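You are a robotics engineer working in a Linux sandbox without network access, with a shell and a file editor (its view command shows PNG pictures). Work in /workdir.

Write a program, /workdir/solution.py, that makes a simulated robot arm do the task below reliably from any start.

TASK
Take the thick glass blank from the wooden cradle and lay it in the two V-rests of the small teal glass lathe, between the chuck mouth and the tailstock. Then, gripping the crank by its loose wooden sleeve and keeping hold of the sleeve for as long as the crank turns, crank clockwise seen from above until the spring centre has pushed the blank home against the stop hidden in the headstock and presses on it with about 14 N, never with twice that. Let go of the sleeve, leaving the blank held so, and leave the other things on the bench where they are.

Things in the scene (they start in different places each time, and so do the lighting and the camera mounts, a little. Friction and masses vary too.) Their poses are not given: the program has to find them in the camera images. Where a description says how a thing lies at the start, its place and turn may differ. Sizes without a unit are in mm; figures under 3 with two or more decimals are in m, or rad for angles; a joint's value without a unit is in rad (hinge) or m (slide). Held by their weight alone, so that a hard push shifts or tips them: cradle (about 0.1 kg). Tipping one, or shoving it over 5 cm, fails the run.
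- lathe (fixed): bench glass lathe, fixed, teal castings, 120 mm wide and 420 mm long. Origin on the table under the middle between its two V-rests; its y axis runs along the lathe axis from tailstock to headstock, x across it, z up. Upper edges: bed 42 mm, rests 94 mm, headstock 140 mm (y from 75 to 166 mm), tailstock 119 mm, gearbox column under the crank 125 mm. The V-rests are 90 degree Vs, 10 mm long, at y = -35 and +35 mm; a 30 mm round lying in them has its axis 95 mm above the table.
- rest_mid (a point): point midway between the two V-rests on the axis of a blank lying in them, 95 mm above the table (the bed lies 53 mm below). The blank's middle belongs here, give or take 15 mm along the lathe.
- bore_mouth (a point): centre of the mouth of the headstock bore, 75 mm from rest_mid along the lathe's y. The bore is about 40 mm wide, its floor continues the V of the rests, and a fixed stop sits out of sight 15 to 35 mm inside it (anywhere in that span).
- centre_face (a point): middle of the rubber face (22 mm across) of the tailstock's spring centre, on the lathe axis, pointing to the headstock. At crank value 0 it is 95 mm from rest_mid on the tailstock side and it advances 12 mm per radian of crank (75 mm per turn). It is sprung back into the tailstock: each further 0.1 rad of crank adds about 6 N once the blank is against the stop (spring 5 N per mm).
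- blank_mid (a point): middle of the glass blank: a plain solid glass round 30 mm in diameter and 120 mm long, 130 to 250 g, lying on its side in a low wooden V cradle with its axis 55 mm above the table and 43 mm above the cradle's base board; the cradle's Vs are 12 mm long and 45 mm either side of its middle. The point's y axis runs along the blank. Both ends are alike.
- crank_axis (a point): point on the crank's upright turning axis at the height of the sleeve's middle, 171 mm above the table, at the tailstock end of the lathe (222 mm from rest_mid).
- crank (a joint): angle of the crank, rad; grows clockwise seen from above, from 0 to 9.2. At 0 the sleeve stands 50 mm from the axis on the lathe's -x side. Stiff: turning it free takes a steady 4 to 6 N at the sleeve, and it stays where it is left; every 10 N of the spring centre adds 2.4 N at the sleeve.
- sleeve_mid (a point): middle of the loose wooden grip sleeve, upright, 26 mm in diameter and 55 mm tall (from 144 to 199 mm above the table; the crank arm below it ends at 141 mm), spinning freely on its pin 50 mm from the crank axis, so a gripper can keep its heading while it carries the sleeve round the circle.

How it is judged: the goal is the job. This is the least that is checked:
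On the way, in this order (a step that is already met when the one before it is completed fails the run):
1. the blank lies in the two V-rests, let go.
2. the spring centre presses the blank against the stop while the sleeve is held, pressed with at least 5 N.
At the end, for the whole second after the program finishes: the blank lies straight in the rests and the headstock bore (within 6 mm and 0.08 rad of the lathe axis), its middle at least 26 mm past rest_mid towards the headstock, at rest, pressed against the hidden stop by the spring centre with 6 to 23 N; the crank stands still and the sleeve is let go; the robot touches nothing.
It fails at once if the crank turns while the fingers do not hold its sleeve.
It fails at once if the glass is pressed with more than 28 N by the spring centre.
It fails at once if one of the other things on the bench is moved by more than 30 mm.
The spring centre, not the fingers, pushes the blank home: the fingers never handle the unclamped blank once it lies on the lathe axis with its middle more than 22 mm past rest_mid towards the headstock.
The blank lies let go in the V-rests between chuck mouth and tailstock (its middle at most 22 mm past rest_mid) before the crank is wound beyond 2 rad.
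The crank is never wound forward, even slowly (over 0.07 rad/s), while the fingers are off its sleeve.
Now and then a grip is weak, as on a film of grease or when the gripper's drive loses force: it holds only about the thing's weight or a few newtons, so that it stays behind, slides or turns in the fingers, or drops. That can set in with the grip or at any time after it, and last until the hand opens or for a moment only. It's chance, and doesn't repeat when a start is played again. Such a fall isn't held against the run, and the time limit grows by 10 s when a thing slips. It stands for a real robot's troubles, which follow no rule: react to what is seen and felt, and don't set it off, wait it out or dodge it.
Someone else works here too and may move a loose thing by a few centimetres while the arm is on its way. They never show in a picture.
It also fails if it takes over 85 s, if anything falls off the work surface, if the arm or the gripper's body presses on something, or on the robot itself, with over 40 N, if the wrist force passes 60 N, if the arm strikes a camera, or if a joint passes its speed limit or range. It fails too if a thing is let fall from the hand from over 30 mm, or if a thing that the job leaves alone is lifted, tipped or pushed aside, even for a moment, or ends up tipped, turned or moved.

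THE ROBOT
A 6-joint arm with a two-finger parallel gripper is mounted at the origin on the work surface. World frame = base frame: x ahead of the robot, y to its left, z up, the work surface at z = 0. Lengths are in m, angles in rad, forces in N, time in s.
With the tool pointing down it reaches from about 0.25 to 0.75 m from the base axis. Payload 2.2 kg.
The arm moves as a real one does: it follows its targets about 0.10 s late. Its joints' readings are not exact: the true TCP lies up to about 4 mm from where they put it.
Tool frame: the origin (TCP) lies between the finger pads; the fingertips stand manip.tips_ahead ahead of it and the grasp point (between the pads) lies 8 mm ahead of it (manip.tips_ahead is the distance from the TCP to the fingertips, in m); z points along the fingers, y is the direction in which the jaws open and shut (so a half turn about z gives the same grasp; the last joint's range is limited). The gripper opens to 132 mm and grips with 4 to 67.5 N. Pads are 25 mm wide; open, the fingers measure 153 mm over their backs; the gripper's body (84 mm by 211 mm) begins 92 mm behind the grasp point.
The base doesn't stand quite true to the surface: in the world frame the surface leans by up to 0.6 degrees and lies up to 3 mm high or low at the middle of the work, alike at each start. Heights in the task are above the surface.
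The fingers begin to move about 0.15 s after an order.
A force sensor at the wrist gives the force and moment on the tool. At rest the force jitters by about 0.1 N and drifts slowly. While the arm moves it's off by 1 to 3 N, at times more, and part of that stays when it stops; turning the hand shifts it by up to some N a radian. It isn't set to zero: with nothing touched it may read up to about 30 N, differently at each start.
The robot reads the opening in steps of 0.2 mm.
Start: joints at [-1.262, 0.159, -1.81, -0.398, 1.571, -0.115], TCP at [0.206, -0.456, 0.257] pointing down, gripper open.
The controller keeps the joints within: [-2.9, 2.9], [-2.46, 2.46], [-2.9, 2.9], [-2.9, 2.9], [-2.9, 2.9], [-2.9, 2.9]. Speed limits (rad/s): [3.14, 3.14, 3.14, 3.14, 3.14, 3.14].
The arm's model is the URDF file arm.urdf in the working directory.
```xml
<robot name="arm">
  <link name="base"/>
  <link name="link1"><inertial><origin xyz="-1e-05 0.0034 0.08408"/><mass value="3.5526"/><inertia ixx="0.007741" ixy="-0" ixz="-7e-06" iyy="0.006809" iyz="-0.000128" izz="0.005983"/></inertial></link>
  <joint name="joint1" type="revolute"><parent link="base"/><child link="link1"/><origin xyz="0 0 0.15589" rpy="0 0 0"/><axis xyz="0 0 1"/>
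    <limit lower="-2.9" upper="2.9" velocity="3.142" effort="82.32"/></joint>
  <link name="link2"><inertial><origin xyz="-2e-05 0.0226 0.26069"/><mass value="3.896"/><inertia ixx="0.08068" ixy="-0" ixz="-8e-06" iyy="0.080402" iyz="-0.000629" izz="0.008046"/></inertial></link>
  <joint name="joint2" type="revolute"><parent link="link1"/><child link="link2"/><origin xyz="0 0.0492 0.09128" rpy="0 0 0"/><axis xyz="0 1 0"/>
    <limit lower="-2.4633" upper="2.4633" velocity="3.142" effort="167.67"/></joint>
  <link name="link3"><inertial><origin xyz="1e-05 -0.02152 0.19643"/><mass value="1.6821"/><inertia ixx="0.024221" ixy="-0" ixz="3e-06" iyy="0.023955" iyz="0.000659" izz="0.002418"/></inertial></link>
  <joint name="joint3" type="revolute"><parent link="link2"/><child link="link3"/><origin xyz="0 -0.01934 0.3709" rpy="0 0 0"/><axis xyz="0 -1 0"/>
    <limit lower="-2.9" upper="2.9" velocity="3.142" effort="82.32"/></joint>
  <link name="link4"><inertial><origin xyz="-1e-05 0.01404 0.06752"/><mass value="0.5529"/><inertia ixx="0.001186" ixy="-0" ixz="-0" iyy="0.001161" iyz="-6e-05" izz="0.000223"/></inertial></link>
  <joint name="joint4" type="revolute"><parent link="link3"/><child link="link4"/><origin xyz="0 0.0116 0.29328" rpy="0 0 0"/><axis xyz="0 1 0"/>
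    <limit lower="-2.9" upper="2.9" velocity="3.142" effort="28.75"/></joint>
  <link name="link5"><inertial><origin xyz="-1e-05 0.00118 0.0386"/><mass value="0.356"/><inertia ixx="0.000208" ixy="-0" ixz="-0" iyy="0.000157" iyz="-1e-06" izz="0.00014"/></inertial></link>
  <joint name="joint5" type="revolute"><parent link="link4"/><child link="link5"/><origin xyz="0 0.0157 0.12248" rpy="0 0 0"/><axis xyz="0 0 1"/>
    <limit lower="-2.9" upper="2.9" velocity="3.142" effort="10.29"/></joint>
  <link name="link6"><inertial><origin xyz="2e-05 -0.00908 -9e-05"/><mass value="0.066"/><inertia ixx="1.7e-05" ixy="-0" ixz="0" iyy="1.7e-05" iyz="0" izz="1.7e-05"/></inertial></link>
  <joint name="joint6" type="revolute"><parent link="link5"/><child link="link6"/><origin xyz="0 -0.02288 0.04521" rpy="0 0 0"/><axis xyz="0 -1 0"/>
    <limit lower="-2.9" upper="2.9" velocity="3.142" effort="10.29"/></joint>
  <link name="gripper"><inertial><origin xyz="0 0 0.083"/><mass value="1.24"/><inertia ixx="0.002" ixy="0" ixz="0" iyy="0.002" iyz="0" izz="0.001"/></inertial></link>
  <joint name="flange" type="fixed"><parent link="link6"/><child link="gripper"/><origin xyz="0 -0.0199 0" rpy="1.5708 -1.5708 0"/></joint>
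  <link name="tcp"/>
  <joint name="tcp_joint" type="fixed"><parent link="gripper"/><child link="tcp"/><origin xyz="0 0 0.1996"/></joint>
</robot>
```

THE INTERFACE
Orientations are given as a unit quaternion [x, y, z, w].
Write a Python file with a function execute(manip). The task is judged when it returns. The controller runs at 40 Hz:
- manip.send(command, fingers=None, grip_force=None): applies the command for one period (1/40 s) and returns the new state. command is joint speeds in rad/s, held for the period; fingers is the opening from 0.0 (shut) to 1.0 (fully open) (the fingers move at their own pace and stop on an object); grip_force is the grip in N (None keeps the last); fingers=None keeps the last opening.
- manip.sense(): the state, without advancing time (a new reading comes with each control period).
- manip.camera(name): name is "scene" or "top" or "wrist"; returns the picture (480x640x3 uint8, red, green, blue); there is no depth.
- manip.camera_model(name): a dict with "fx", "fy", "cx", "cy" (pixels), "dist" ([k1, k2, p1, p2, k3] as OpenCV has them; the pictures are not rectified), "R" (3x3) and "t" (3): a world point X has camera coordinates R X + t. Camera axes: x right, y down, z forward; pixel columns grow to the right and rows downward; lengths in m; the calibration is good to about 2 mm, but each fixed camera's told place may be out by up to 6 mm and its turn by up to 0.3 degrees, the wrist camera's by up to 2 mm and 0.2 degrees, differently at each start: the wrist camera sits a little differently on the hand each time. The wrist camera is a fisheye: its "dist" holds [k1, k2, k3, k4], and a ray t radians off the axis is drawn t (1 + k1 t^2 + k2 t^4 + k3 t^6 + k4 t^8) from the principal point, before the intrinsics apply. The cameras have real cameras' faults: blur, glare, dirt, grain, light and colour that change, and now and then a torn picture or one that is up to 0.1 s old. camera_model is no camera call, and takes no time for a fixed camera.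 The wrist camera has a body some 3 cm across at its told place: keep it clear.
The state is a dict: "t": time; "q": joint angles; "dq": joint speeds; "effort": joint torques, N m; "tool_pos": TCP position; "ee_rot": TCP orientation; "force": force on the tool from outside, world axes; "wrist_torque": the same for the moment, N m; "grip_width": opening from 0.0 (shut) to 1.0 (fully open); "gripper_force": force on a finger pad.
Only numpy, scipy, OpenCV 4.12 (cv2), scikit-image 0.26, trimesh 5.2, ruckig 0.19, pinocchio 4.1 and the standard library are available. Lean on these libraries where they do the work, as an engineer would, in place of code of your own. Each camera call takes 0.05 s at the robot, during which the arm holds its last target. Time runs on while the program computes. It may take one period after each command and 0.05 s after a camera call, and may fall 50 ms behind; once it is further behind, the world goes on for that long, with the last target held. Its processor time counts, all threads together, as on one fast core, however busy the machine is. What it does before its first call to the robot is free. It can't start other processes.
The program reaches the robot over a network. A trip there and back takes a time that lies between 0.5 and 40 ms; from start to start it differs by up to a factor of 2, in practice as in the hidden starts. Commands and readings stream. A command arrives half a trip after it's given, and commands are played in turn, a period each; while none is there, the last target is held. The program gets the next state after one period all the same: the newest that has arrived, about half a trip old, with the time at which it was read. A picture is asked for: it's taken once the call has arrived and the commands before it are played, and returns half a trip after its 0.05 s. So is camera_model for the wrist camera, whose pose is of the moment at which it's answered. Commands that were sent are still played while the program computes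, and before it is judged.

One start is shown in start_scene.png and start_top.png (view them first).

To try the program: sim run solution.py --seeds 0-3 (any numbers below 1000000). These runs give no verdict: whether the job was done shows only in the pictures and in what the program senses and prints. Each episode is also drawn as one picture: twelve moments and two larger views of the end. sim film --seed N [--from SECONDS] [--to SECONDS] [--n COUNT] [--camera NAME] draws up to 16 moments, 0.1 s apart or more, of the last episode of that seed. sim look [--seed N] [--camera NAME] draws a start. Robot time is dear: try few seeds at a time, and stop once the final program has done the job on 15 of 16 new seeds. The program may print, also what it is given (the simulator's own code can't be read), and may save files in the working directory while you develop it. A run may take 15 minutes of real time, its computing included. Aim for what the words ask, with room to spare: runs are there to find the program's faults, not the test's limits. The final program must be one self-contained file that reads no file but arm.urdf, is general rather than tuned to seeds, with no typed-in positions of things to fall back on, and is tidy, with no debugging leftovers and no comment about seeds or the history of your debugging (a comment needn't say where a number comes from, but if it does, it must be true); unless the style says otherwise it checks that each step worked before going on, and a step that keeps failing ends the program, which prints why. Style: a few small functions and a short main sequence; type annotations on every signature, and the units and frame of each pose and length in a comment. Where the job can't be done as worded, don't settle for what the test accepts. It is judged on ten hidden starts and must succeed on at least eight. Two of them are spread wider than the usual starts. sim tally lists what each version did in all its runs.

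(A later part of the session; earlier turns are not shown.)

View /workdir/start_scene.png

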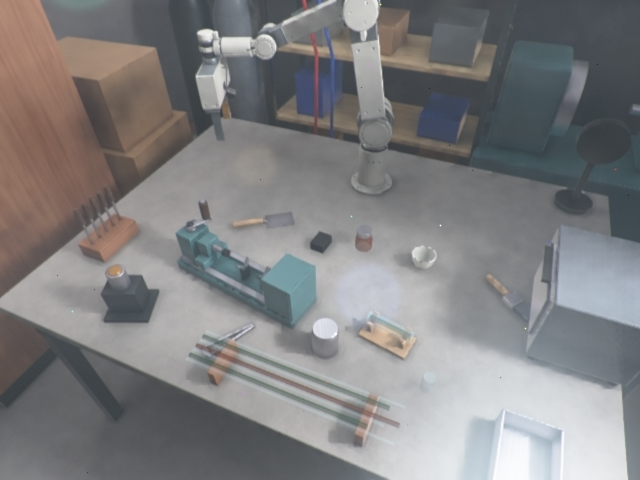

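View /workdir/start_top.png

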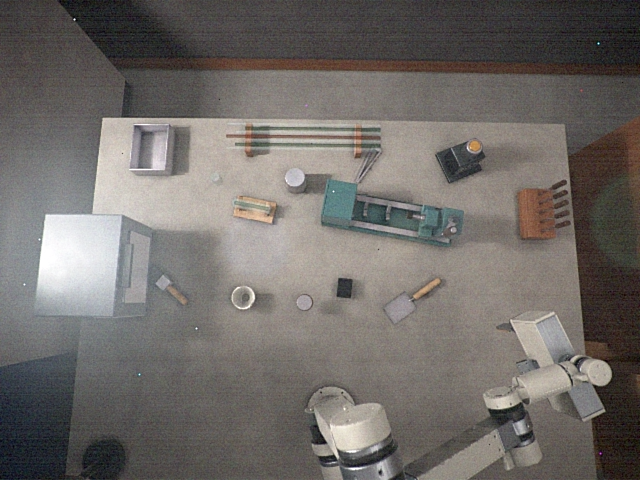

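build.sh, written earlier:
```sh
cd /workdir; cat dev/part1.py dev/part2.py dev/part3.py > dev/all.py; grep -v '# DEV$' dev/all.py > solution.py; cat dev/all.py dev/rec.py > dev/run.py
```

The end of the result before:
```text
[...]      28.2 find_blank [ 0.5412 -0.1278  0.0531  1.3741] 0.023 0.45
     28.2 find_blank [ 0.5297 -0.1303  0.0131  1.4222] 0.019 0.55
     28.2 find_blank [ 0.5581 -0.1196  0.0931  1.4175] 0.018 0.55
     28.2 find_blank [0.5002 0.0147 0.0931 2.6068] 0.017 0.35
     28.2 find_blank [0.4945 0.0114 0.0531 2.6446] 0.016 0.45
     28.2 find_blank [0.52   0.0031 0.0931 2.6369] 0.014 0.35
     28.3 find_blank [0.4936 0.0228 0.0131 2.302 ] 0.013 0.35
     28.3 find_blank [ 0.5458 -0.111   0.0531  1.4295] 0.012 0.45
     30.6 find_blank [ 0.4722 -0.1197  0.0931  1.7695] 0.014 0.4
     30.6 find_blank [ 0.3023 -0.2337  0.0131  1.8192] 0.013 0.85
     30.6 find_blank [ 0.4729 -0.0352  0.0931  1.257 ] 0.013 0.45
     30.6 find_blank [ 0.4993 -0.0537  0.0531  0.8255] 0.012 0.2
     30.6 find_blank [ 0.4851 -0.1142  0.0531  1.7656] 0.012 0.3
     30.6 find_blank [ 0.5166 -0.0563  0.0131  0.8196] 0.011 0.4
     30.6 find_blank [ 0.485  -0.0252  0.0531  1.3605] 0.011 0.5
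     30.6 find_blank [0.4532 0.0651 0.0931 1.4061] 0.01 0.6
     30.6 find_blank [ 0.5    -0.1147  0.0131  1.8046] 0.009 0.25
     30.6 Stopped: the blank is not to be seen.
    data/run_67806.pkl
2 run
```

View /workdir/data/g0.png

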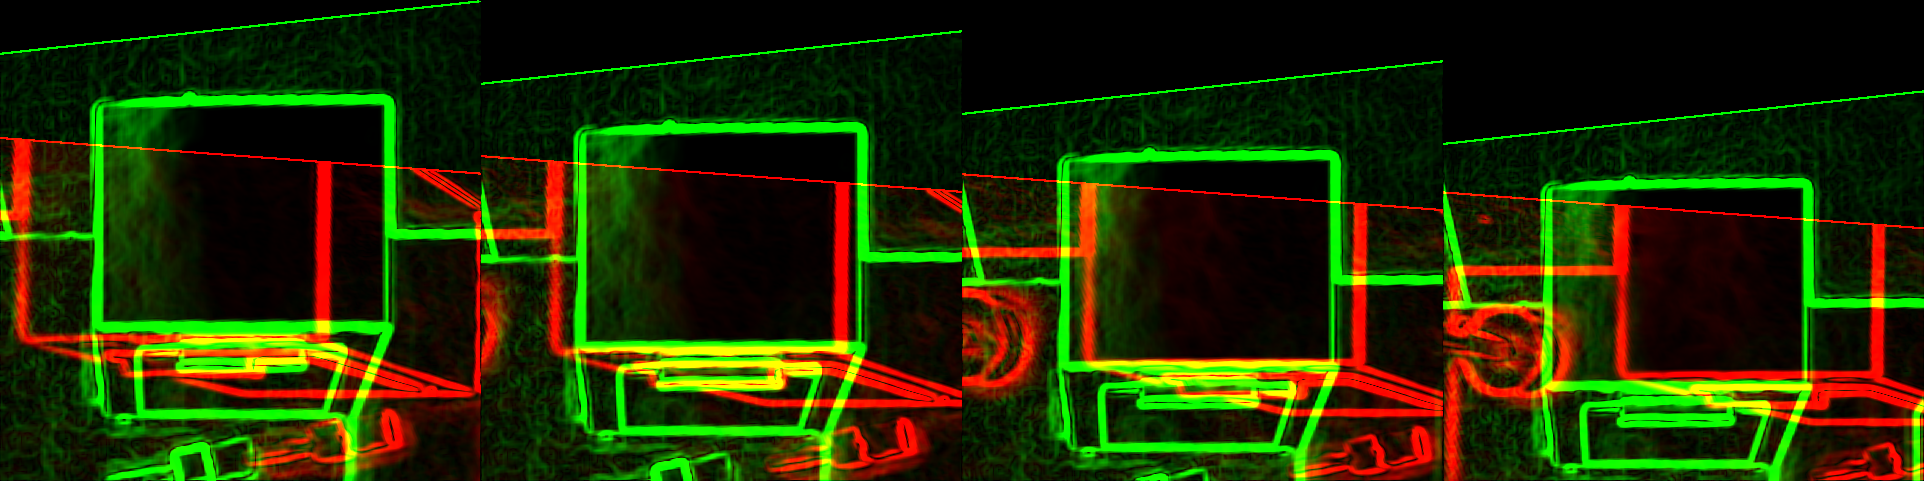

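```bash
cd /workdir; python dev/shots.py data/run_67806.pkl 12; python - <<'E'
import sys; sys.path.insert(0,'dev'); from ed import edit
edit('dev/part1.py',("(-0.72, 1.0, -0.28)","(-0.62, 1.0, -0.38)"))
edit('dev/part2.py',('''        print("find_blank", pose, round(contrast, 3), round(share, 2))  # DEV
        if share > 0.6 and contrast * share > 0.016:
''','''        core = to_world(pose, [[[0.0, y, 0.0] for y in np.linspace(-0.05, 0.05, 11)]])
        wooden = np.mean(sample(view, core, WOOD) > 0.17) > 0.5
        if contrast > 0.02 or share > 0.6: print("find_blank", pose, round(contrast, 3), round(share, 2), round(float(np.nanmedian(sample(view, core, WOOD))), 2))  # DEV
        if share > 0.6 and contrast * share > 0.016 and not wooden:
'''),("AXIS_Z, CRADLE_AXIS_Z, BLANK_RADIUS = 0.095, 0.055, 0.015","AXIS_Z, CRADLE_AXIS_Z, HEADSTOCK_Z, BLANK_RADIUS = 0.095, 0.055, 0.14, 0.015"))
edit('dev/part3.py',("[BLANK_RADIUS, CRADLE_AXIS_Z, AXIS_Z])","[BLANK_RADIUS, CRADLE_AXIS_Z, AXIS_Z, HEADSTOCK_Z + BLANK_RADIUS])"),
('''        view = arm.look_from(last[:3] + shift, arm.pose[3], 0.28)
        guess = find_blank(view, view.eye, 0.22, heights)
        if guess is None or not reachable(guess):
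''','''        view = arm.look_from(last[:3] + shift - 0.05 * unit(arm.pose[3]), arm.pose[3], 0.28)
        guess = find_blank(view, last[:3] + shift, 0.22, heights)
        if guess is None:
'''),
("        if share > 0.6 and np.linalg.norm(seen[:2] - blank[:2]) < 0.008:","        if share > 0.6 and abs(to_local(blank, seen[:3])[0]) < 0.006:"),
("        arm.open(BLANK_OPENING)\n        if placed:","        last = np.array(arm.state[\"tool_pos\"])\n        arm.open(BLANK_OPENING)\n        if placed:"),
("seek_blank(arm, lathe, arm.pose)","seek_blank(arm, lathe, last)"),
('''    line_up(arm, lathe)
    arm.lower(seat + 0.012)
    pressed = 0
    while pressed < 12 and arm.pose[2] > seat - 0.015 and not lost():
        force = arm.force()
        arm.nudge(across * give(force @ across) + [0, 0, give(force[2] - 6) * (2.5 if force[2] < 2 else 1)])
        pressed += force[2] > 3
    print("seated", to_local(lathe, arm.state["tool_pos"]), arm.force(), pressed)  # DEV
    return pressed >= 12 and not lost()
''','''    for _ in range(2):
        line_up(arm, lathe)
        arm.lower(seat + 0.012)
        press_down(arm, lathe, seat - 0.015)
        print("seated", to_local(lathe, arm.state["tool_pos"]), arm.force())  # DEV
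        if lost() or arm.state["tool_pos"][2] < seat + 0.022:
            return not lost()
        arm.grip = GRIP
        arm.rise(arm.pose[2] + 0.02)
    raise Failure("the blank does not go down into the rests")
'''),
("    seat, across = target[2] + GRASP_AHEAD, axes(lathe[3])[0]","    seat = target[2] + GRASP_AHEAD"),
("False if it was lost or didn't seat","False if it was lost on the way"),
("def place(arm",'''def press_down(arm: Arm, lathe: Array, floor: float) -> None:
    """Creep down, no lower than a TCP height (m), until the rests bear the blank.

    From the first touch the grip is light and the hand yields sideways, so that the Vs straighten the blank.
    """
    across, pressed = axes(lathe[3])[0], 0
    while pressed < 12 and arm.pose[2] > floor:
        force = arm.force()
        if force[2] > 3:
            arm.grip, pressed = 2 * SOFT_GRIP, pressed + 1
        arm.nudge(across * give(force @ across) + [0, 0, give(2 * (force[2] - 5))])


def place(arm'''))
E
sh dev/build.sh; python - <<'E'
s=open('dev/t.py').read()
E
cat dev/all.py > dev/t.py; cat >> dev/t.py <<'E'
import pickle,glob,builtins
cv2.setNumThreads(1)
np.set_printoptions(precision=3,suppress=True,linewidth=200)
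P=[]
def print(*a): P.append(a[2:])
def go(tag,v,near,r,z):
    P.clear(); b=find_blank(v,near,r,[z]); return '%s %s %s'%(tag,P[:3],None if b is None else ((b[:2]-near[:2])*1000).round(1))
for f in sorted(glob.glob('data/run_*.pkl')):
    log,sh,D=pickle.load(open(f,'rb')); V=[make_view(fr,m,n=='wrist') for n,m,fr,s in sh[:9]]
    l,_=fit_edges(V[2:4],spot_lathe(V[0]),LATHE_EDGES,TEAL,(.018,.012,.006,.004),.004); c=spot_cradles(V[:2])[0]
    builtins.print(f[9:],go('hi',V[4],c,.09,l[2]+.055),go('lo',V[5],c,.07,l[2]+.055),go('rest',V[8],l,.04,l[2]+.095) if len(V)>8 else '',go('empty',V[2],V[2].eye,.22,l[2]+.015))
for f in sorted(glob.glob('data/p2_*')):
    sh,L,C=pickle.load(open(f,'rb')); V=[make_view(s[2],s[1],s[0]=='wrist') for s in sh]; c=np.array(C[1:])
    builtins.print(f[-8:],go('hi',V[4],c,.09,.054),go('lo',V[5],c,.07,.054))
E
python dev/t.py
```

View /workdir/data/g1.png

```text
59.pkl hi [(0.056, 0.95, 0.02)] [ 2.6 10. ] lo [(0.051, 0.95, 0.01)] [ 2. 11.] rest [(0.042, 1.0, -0.15)] [-1.2 -3.4] empty [] None
59746.pkl hi [(0.061, 1.0, -0.03)] [4.2 2.9] lo [(0.068, 1.0, -0.04)] [3.2 1.5] rest [(0.062, 1.0, -0.13)] [-0.9 -2.1] empty [] None
65366.pkl hi [(0.044, 0.85, -0.01)] [-8.4  5.1] lo [(0.057, 0.85, -0.02)] [-9.4  2.9] rest [(0.04, 0.65, -0.19)] [-1.7 -7.1] empty [] None
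67806.pkl hi [(0.056, 1.0, 0.01)] [-2.5 -4.3] lo [(0.064, 1.0, 0.01)] [-2.2 -7. ] rest [(0.035, 0.4, -0.16), (0.029, 0.4, -0.3), (0.021, 0.4, -0.21)] None empty [(0.041, 0.45, 0.27), (0.03, 0.5, 0.01), (0.027, 0.45, 0.29)] None
79985.pkl hi [(0.063, 1.0, -0.02)] [-1.4 11.9] lo [(0.067, 1.0, -0.03)] [-1.7 10. ] rest [] None empty [] None
82808.pkl hi [(0.054, 0.95, 0.07)] [3.8 1.5] lo [(0.058, 1.0, 0.06)] [3.  0.2] rest [(0.05, 1.0, -0.1)] [-0.4 -2. ] empty [] None
89843.pkl hi [(0.062, 1.0, 0.06)] [13.3  7.7] lo [(0.065, 1.0, 0.06)] [11.8  7.6] rest [(0.064, 1.0, -0.12)] [-0.7 -2.9] empty [] None
94910.pkl hi [(0.043, 1.0, -0.02)] [-4.4  7.4] lo [(0.053, 1.0, -0.02)] [-5.4  5.7]  empty [(0.056, 0.45, 0.16), (0.021, 0.5, -0.06)] None
98955.pkl hi [(0.064, 0.9, -0.02)] [10.7 -9.9] lo [(0.068, 0.95, -0.02)] [ 10. -12.] rest [(0.056, 1.0, -0.12)] [ 0.7 -2.5] empty [] None
7178.pkl hi [(0.055, 0.95, 0.07)] [0.2 0.1] lo [(0.059, 1.0, 0.06)] [-0.5 -0.1]
7879.pkl hi [(0.034, 1.0, 0.07)] [ 1.5 -4.1] lo [(0.039, 1.0, 0.06)] [ 1.  -4.8]
7914.pkl hi [] None lo [] None
8723.pkl hi [(0.044, 0.8, -0.0)] [-4.8 -0.3] lo [(0.054, 0.95, -0.0)] [-5.1 -1.4]
1010.pkl hi [(0.043, 1.0, 0.06)] [ 0.1 12.4] lo [(0.052, 1.0, 0.04)] [ 0.4 13. ]
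3713.pkl hi [(0.053, 1.0, -0.01)] [-2.7 -4.1] lo [(0.053, 0.95, -0.02)] [-3.1 -5.7]
```

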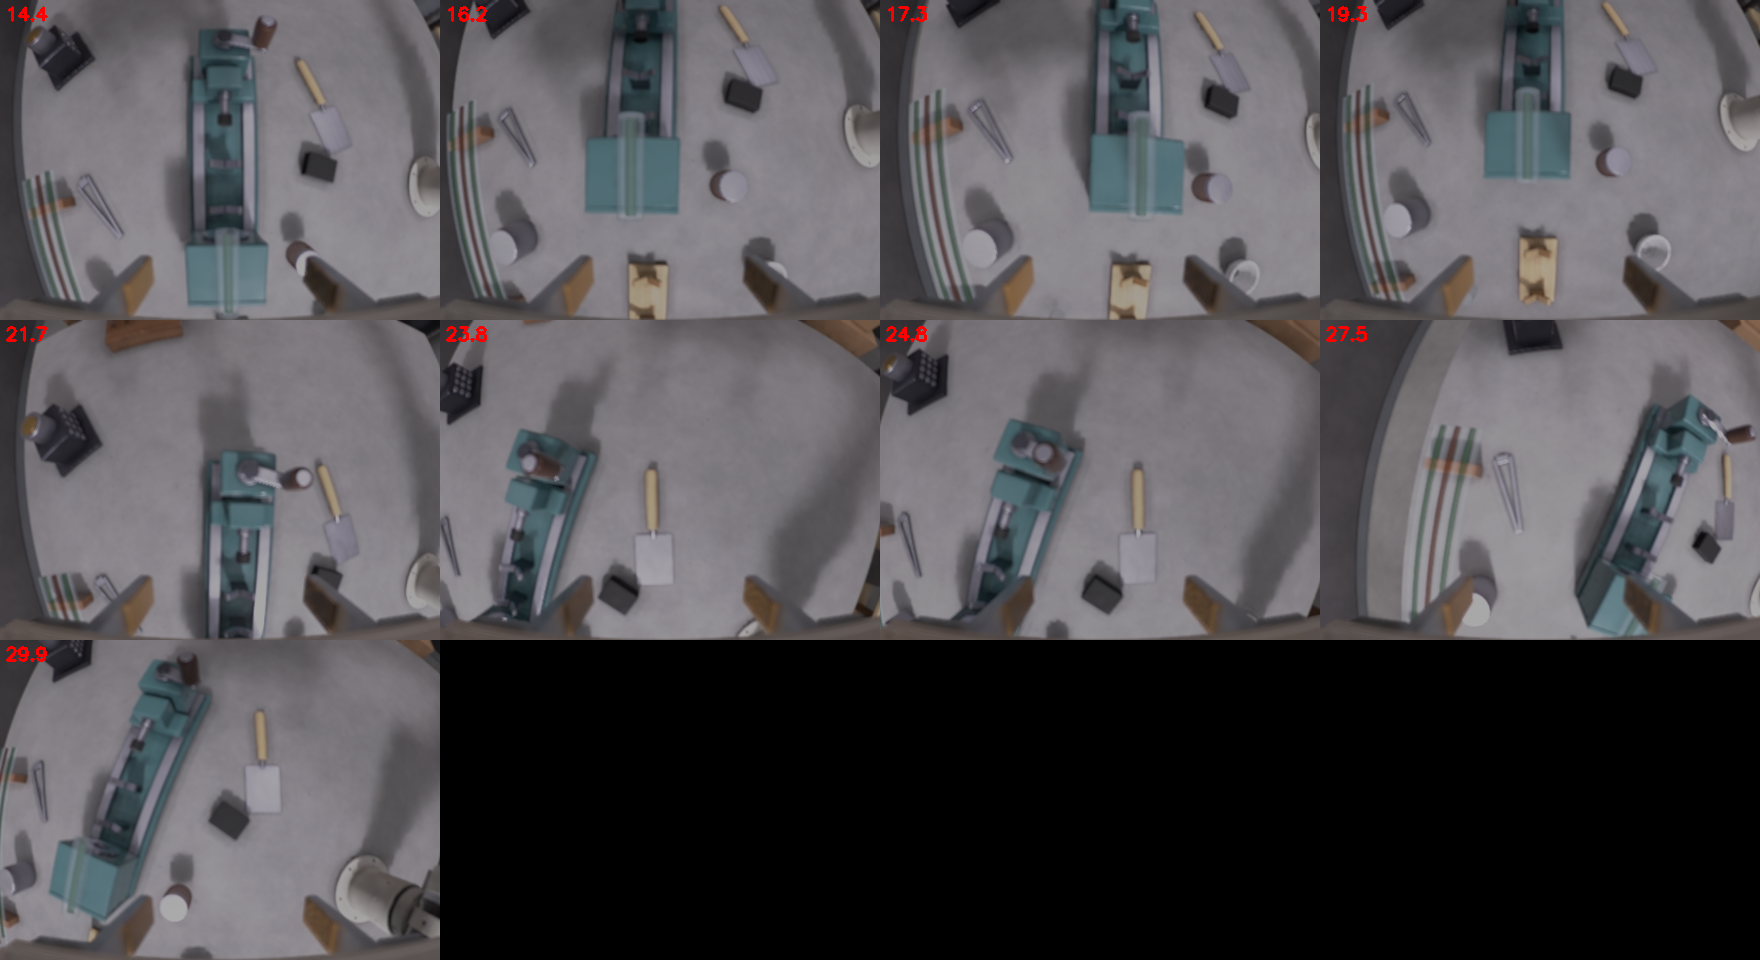

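```bash
cd /workdir; python - <<'E'
import sys; sys.path.insert(0,'dev'); from ed import edit
edit('dev/part3.py',("            return np.append(triangulate(views, seen), seen[1][3])","            x, y, z = triangulate(views, seen)\n            return np.array([x, y, max(z, heights[0]), seen[1][3]])"))
E
sh dev/build.sh; (cat dev/run.py dev/hook.txt; echo "DROP=62;WEAK=780;FAKE=True") > dev/fault.py; (cat dev/run.py dev/hook.txt; echo "DROP=16;WEAK=300;FAKE=False") > dev/fault2.py; sim run dev/fault.py --seeds 23 | grep -v drawn; sim run dev/fault2.py --seeds 26 | grep -v drawn;  python dev/show.py data/run_67806.pkl 52 80
```

View /workdir/data/g0.png

```text
seed 23: ran (71.1 s, 3.45 s of it while the program computed)
  peaks (forces smoothed over 0.04 s; joint_speed as a share of its limit): {'wrist_N': 24.87, 'joint_speed': 0.69}
  printed:
      3.6 lathe [ 0.5089 -0.0481 -0.0019  1.4121] 0.8679245283018868 0.42373505
      5.7 find_blank [0.5416 0.2874 0.0531 1.4091] 0.055 1.0 0.01
      7.2 find_blank [0.5418 0.2851 0.0531 1.4063] 0.064 1.0 0.01
      9.0 at grasp [0.0001 0.0015 0.     0.0022] 1.0
     10.6 closed 0.029332003626473258 39.996991753578186 [1.0641 0.6014 1.5767]
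     12.9 The blank is not in the rests: looking for it.
     15.4 find_blank [0.5241 0.0663 0.1531 1.4386] 0.056 1.0 -0.15
     18.2 find_blank [0.5245 0.0648 0.1531 1.4418] 0.067 1.0 -0.15
     18.8 find_blank [0.5238 0.064  0.1531 1.4408] 0.055 1.0 -0.15
     18.8 blank [-0.0026  0.1135  0.1568] 0.028627298114879185
     20.5 find_blank [0.5231 0.066  0.1549 1.436 ] 0.064 1.0 -0.15
     22.1 at grasp [ 0.0002 -0.0005  0.     -0.0007] 1.0
     23.8 closed 0.029332003626473258 39.990615248680115 [-0.2772  0.0596  0.0385]
     25.6 line up 0.0019570571454717144 -0.000710549310916811 1.0 0.7558139534883721 [-0.0011 -0.0009  0.     -0.0013] [-0.0003 -0.0015  0.      0.0025]
     27.9 seated [-0.0018 -0.0039  0.1085] [-8.0985  1.5593 10.753 ]
     29.7 find_blank [ 0.5069 -0.0504  0.0931  1.4187] 0.061 1.0 -0.12
     29.7 blank [-0.0016 -0.0026  0.095 ] 0.0065803797143668685
     31.5 cap [ 0.4238 -0.2493  0.2011] 0.4057794
     34.4 closed 0.024357570262919313 39.95209559798241 [-1.5775  0.5954  4.4069]
     34.7 in hand [ 0.4238 -0.2483  0.2011] 0.4758851
     58.5 eased 2.0108276554510494 [-3.1454 -0.5308  8.206 ]
     59.2 turned 6.639366135726885 None
     59.2 The grip on the sleeve slipped: gripping again.
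     60.1 cap [ 0.4268 -0.2443  0.2011] 0.399357
     63.0 closed 0.024357570262919313 39.87497305730358 [ 4.649  -1.4388  2.8916]
     63.2 in hand [ 0.4278 -0.2423  0.2011] 0.8441178
     68.1 eased 2.9145603385537764 [-5.4079  2.1947  3.6516]
     68.9 turned 7.032938947175395 3.0480487240258176
     69.5 after 7.047921706606128
     69.5 Done: the blank presses on the stop with about 13 N.
    data/run_67806.pkl
    slid -0.0019 0.0004 nan 0 score [0.4035 0.4359 0.5452]
1 run
seed 26: ran (79.8 s, 25.85 s of it while the program computed)
  peaks (forces smoothed over 0.04 s; joint_speed as a share of its limit): {'wrist_N': 3.2, 'joint_speed': 0.68}
  printed:
      3.8 lathe [ 0.5376  0.0555 -0.002   1.6558] 0.8895705521472392 0.15334797
     12.3 find_blank [0.4994 0.37   0.053  1.356 ] 0.026 1.0 0.12
     15.5 find_blank [0.5035 0.3701 0.053  1.3541] 0.026 1.0 0.11
     16.1 find_blank [0.5013 0.3667 0.053  1.341 ] 0.028 0.75 0.02
     18.1 The blank is not in the rests: looking for it.
     20.8 find_blank [0.4989 0.356  0.013  1.3488] 0.028 0.95 0.12
     23.5 find_blank [0.4993 0.3667 0.093  1.3491] 0.02 0.7 -0.03
     23.5 find_blank [0.5031 0.3702 0.053  1.3708] 0.019 0.65 -0.02
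     23.5 find_blank [0.4964 0.3757 0.153  1.3602] 0.017 0.65 -0.04
     24.2 find_blank [0.5011 0.3656 0.053  1.3533] 0.029 0.75 0.01
     26.4 find_blank [0.5091 0.3528 0.013  1.3544] 0.02 0.95 0.12
     29.4 find_blank [0.5024 0.3709 0.053  1.3675] 0.02 0.6 -0.02
     29.4 find_blank [0.5012 0.3753 0.093  1.3678] 0.02 0.7 -0.02
     30.1 find_blank [0.5012 0.365  0.053  1.3679] 0.026 0.7 -0.01
     32.1 find_blank [0.501  0.3885 0.013  1.3566] 0.027 0.95 0.1
     35.1 find_blank [0.5025 0.3689 0.053  1.3384] 0.024 0.65 0.0
     35.1 find_blank [0.5076 0.3722 0.013  1.3318] 0.023 0.6 0.0
     35.1 find_blank [0.4991 0.3726 0.093  1.352 ] 0.023 0.7 -0.01
     35.8 find_blank [0.5019 0.3676 0.053  1.3876] 0.022 0.7 -0.0
     35.8 find_blank [0.4988 0.3728 0.013  1.4006] 0.022 0.7 -0.0
     35.8 find_blank [0.506  0.3691 0.093  1.369 ] 0.022 0.6 -0.02
     37.7 find_blank [0.5063 0.3559 0.093  1.3673] 0.026 0.7 -0.01
     40.6 find_blank [0.5027 0.3712 0.053  1.3399] 0.02 0.65 -0.02
     40.6 find_blank [0.4991 0.367  0.093  1.3464] 0.02 0.6 -0.02
     40.6 find_blank [0.5063 0.3726 0.013  1.3234] 0.02 0.65 -0.0
     41.3 find_blank [0.5003 0.3602 0.053  1.3701] 0.024 0.65 -0.02
     41.3 find_blank [0.5073 0.3645 0.093  1.3633] 0.024 0.7 -0.02
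     43.6 find_blank [0.5032 0.3734 0.053  1.3527] 0.023 0.95 0.1
     46.5 find_blank [0.5029 0.3694 0.053  1.3601] 0.026 1.0 0.13
     47.1 find_blank [0.5013 0.367  0.053  1.3594] 0.028 0.8 0.01
     47.1 blank [-0.0088  0.3146  0.0596] -0.29638091098806907
     49.1 find_blank [0.4987 0.3653 0.0576 1.3375] 0.011 0.65 -0.05
     49.1 The blank is not in the rests: looking for it.
     51.9 find_blank [0.4992 0.3574 0.013  1.3578] 0.026 0.95 0.12
     54.6 find_blank [0.5038 0.3694 0.053  1.3313] 0.02 0.65 -0.03
     55.3 find_blank [0.5012 0.3659 0.053  1.3523] 0.029 0.75 0.01
     57.5 find_blank [0.5093 0.3542 0.013  1.3492] 0.019 0.95 0.12
     60.4 find_blank [0.5029 0.3707 0.053  1.3384] 0.019 0.65 -0.02
     60.4 find_blank [0.5012 0.3753 0.093  1.3603] 0.019 0.65 -0.02
     61.1 find_blank [0.5015 0.3654 0.053  1.3569] 0.026 0.7 -0.0
     63.2 find_blank [0.5011 0.3882 0.013  1.3583] 0.027 0.95 0.1
     66.2 find_blank [0.5025 0.3701 0.053  1.3534] 0.026 1.0 0.13
     66.8 find_blank [0.5008 0.3621 0.053  1.3839] 0.022 0.7 -0.01
     66.8 find_blank [0.5059 0.3683 0.093  1.3704] 0.022 0.7 -0.02
     66.8 find_blank [0.4991 0.373  0.013  1.3932] 0.022 0.65 -0.0
     66.8 find_blank [0.5139 0.3785 0.153  1.3491] 0.018 0.65 -0.04
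     68.8 find_blank [0.5072 0.3605 0.093  1.3684] 0.026 0.7 -0.01
     71.6 find_blank [0.5023 0.371  0.053  1.3639] 0.021 0.7 -0.02
     71.6 find_blank [0.499  0.3684 0.093  1.3751] 0.02 0.6 -0.02
     71.6 find_blank [0.5048 0.3722 0.013  1.3828] 0.019 0.7 -0.0
     71.6 find_blank [0.4973 0.378  0.153  1.3671] 0.018 0.65 -0.04
     71.7 find_blank [0.5084 0.395  0.013  1.4006] 0.01 0.65 -0.03
     72.3 find_blank [0.5015 0.3656 0.053  1.3747] 0.024 0.75 -0.01
     74.6 find_blank [0.5032 0.373  0.053  1.354 ] 0.023 1.0 0.1
     77.5 find_blank [0.503  0.3675 0.053  1.3269] 0.021 0.7 -0.01
     77.5 find_blank [0.4979 0.3629 0.093  1.3666] 0.02 0.65 -0.02
     77.5 find_blank [0.5079 0.3722 0.013  1.3142] 0.02 0.6 -0.01
     78.2 find_blank [0.5014 0.3671 0.053  1.3484] 0.029 0.7 0.02
     78.2 Stopped: the blank is not to be seen.
    data/run_79792.pkl
1 run
```

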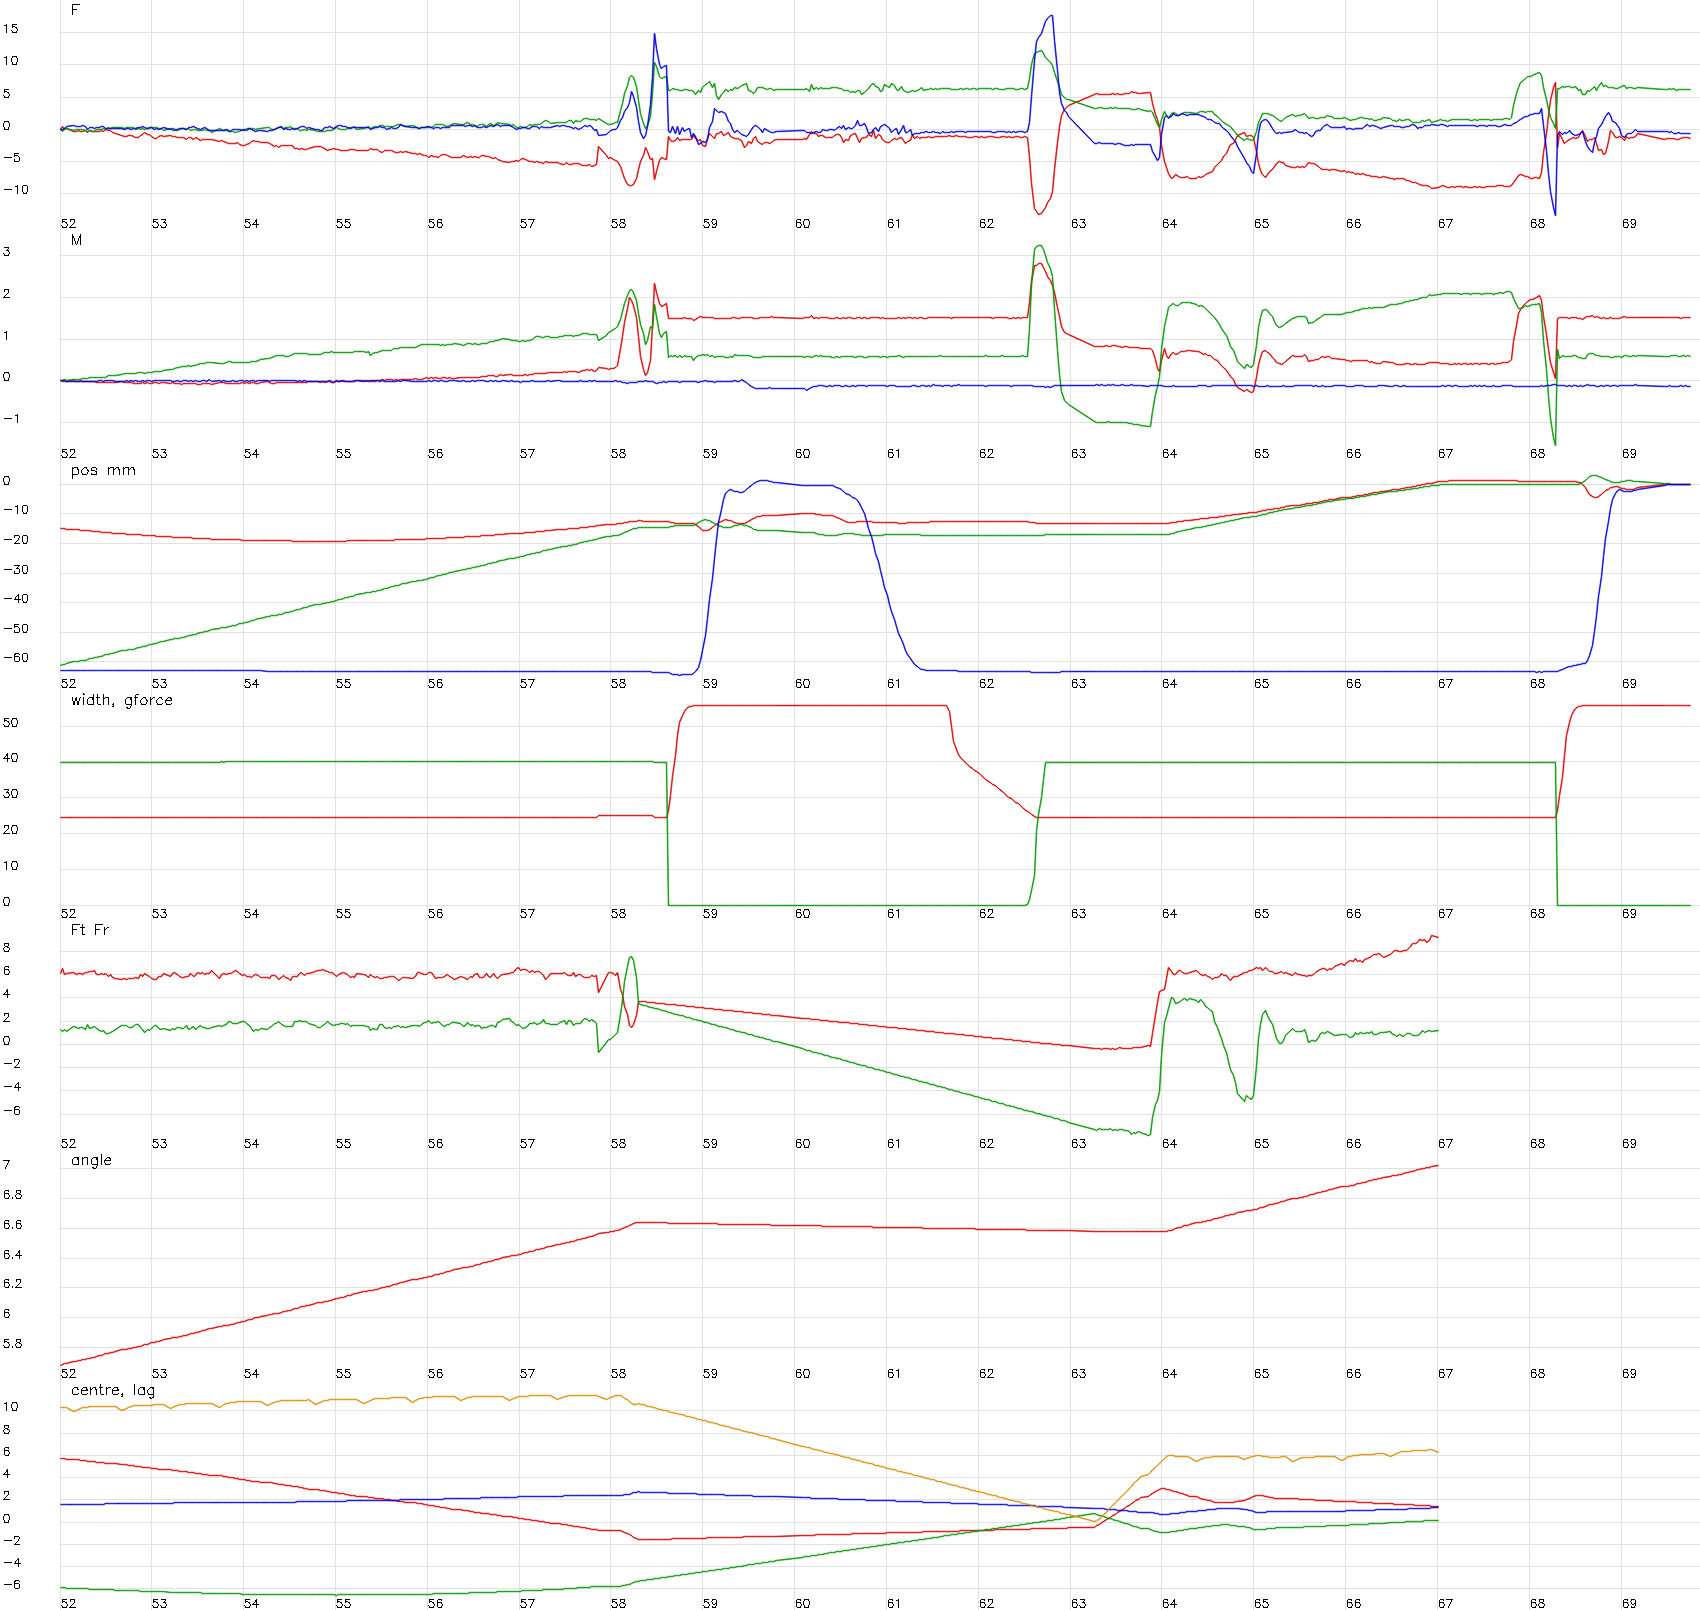

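```bash
cd /workdir; cat dev/all.py > dev/t.py; cat >> dev/t.py <<'E'
import pickle
log,sh,D=pickle.load(open('data/run_79792.pkl','rb')); o=[]
V=[make_view(fr,m,n=='wrist') for n,m,fr,s in sh[:2]]; print(spot_cradles(V))
for n,m,fr,s in [sh[i] for i in (2,4,7,9)]:
    v=make_view(fr,m,True); g=lambda W:np.dstack([np.clip(128+1000*np.nan_to_num(np.min([v.image@np.float32(w) for w in W],0))[100:310,220:420],0,255)]*3)
    o.append(np.hstack([fr[0][100:310,220:420,::-1],g(GREEN),g([(-.5,1,-.5)]),g(GREEN[1:]),g([(-1,1,0)])]))
cv2.imwrite('data/g0.png',cv2.resize(np.vstack(o).astype(np.uint8),None,fx=1.8,fy=1.8))
E
python dev/t.py; python dev/shots.py data/run_79792.pkl
```

View /workdir/data/g0.png

View /workdir/data/g1.png

```text
[array([0.488     , 0.36      , 0.012     , 1.25663706]), array([ 0.328     , -0.232     ,  0.012     ,  2.30383461]), array([ 0.188     , -0.62      ,  0.012     ,  0.62831853]), array([0.288    , 0.5      , 0.012    , 2.0943951])]
```

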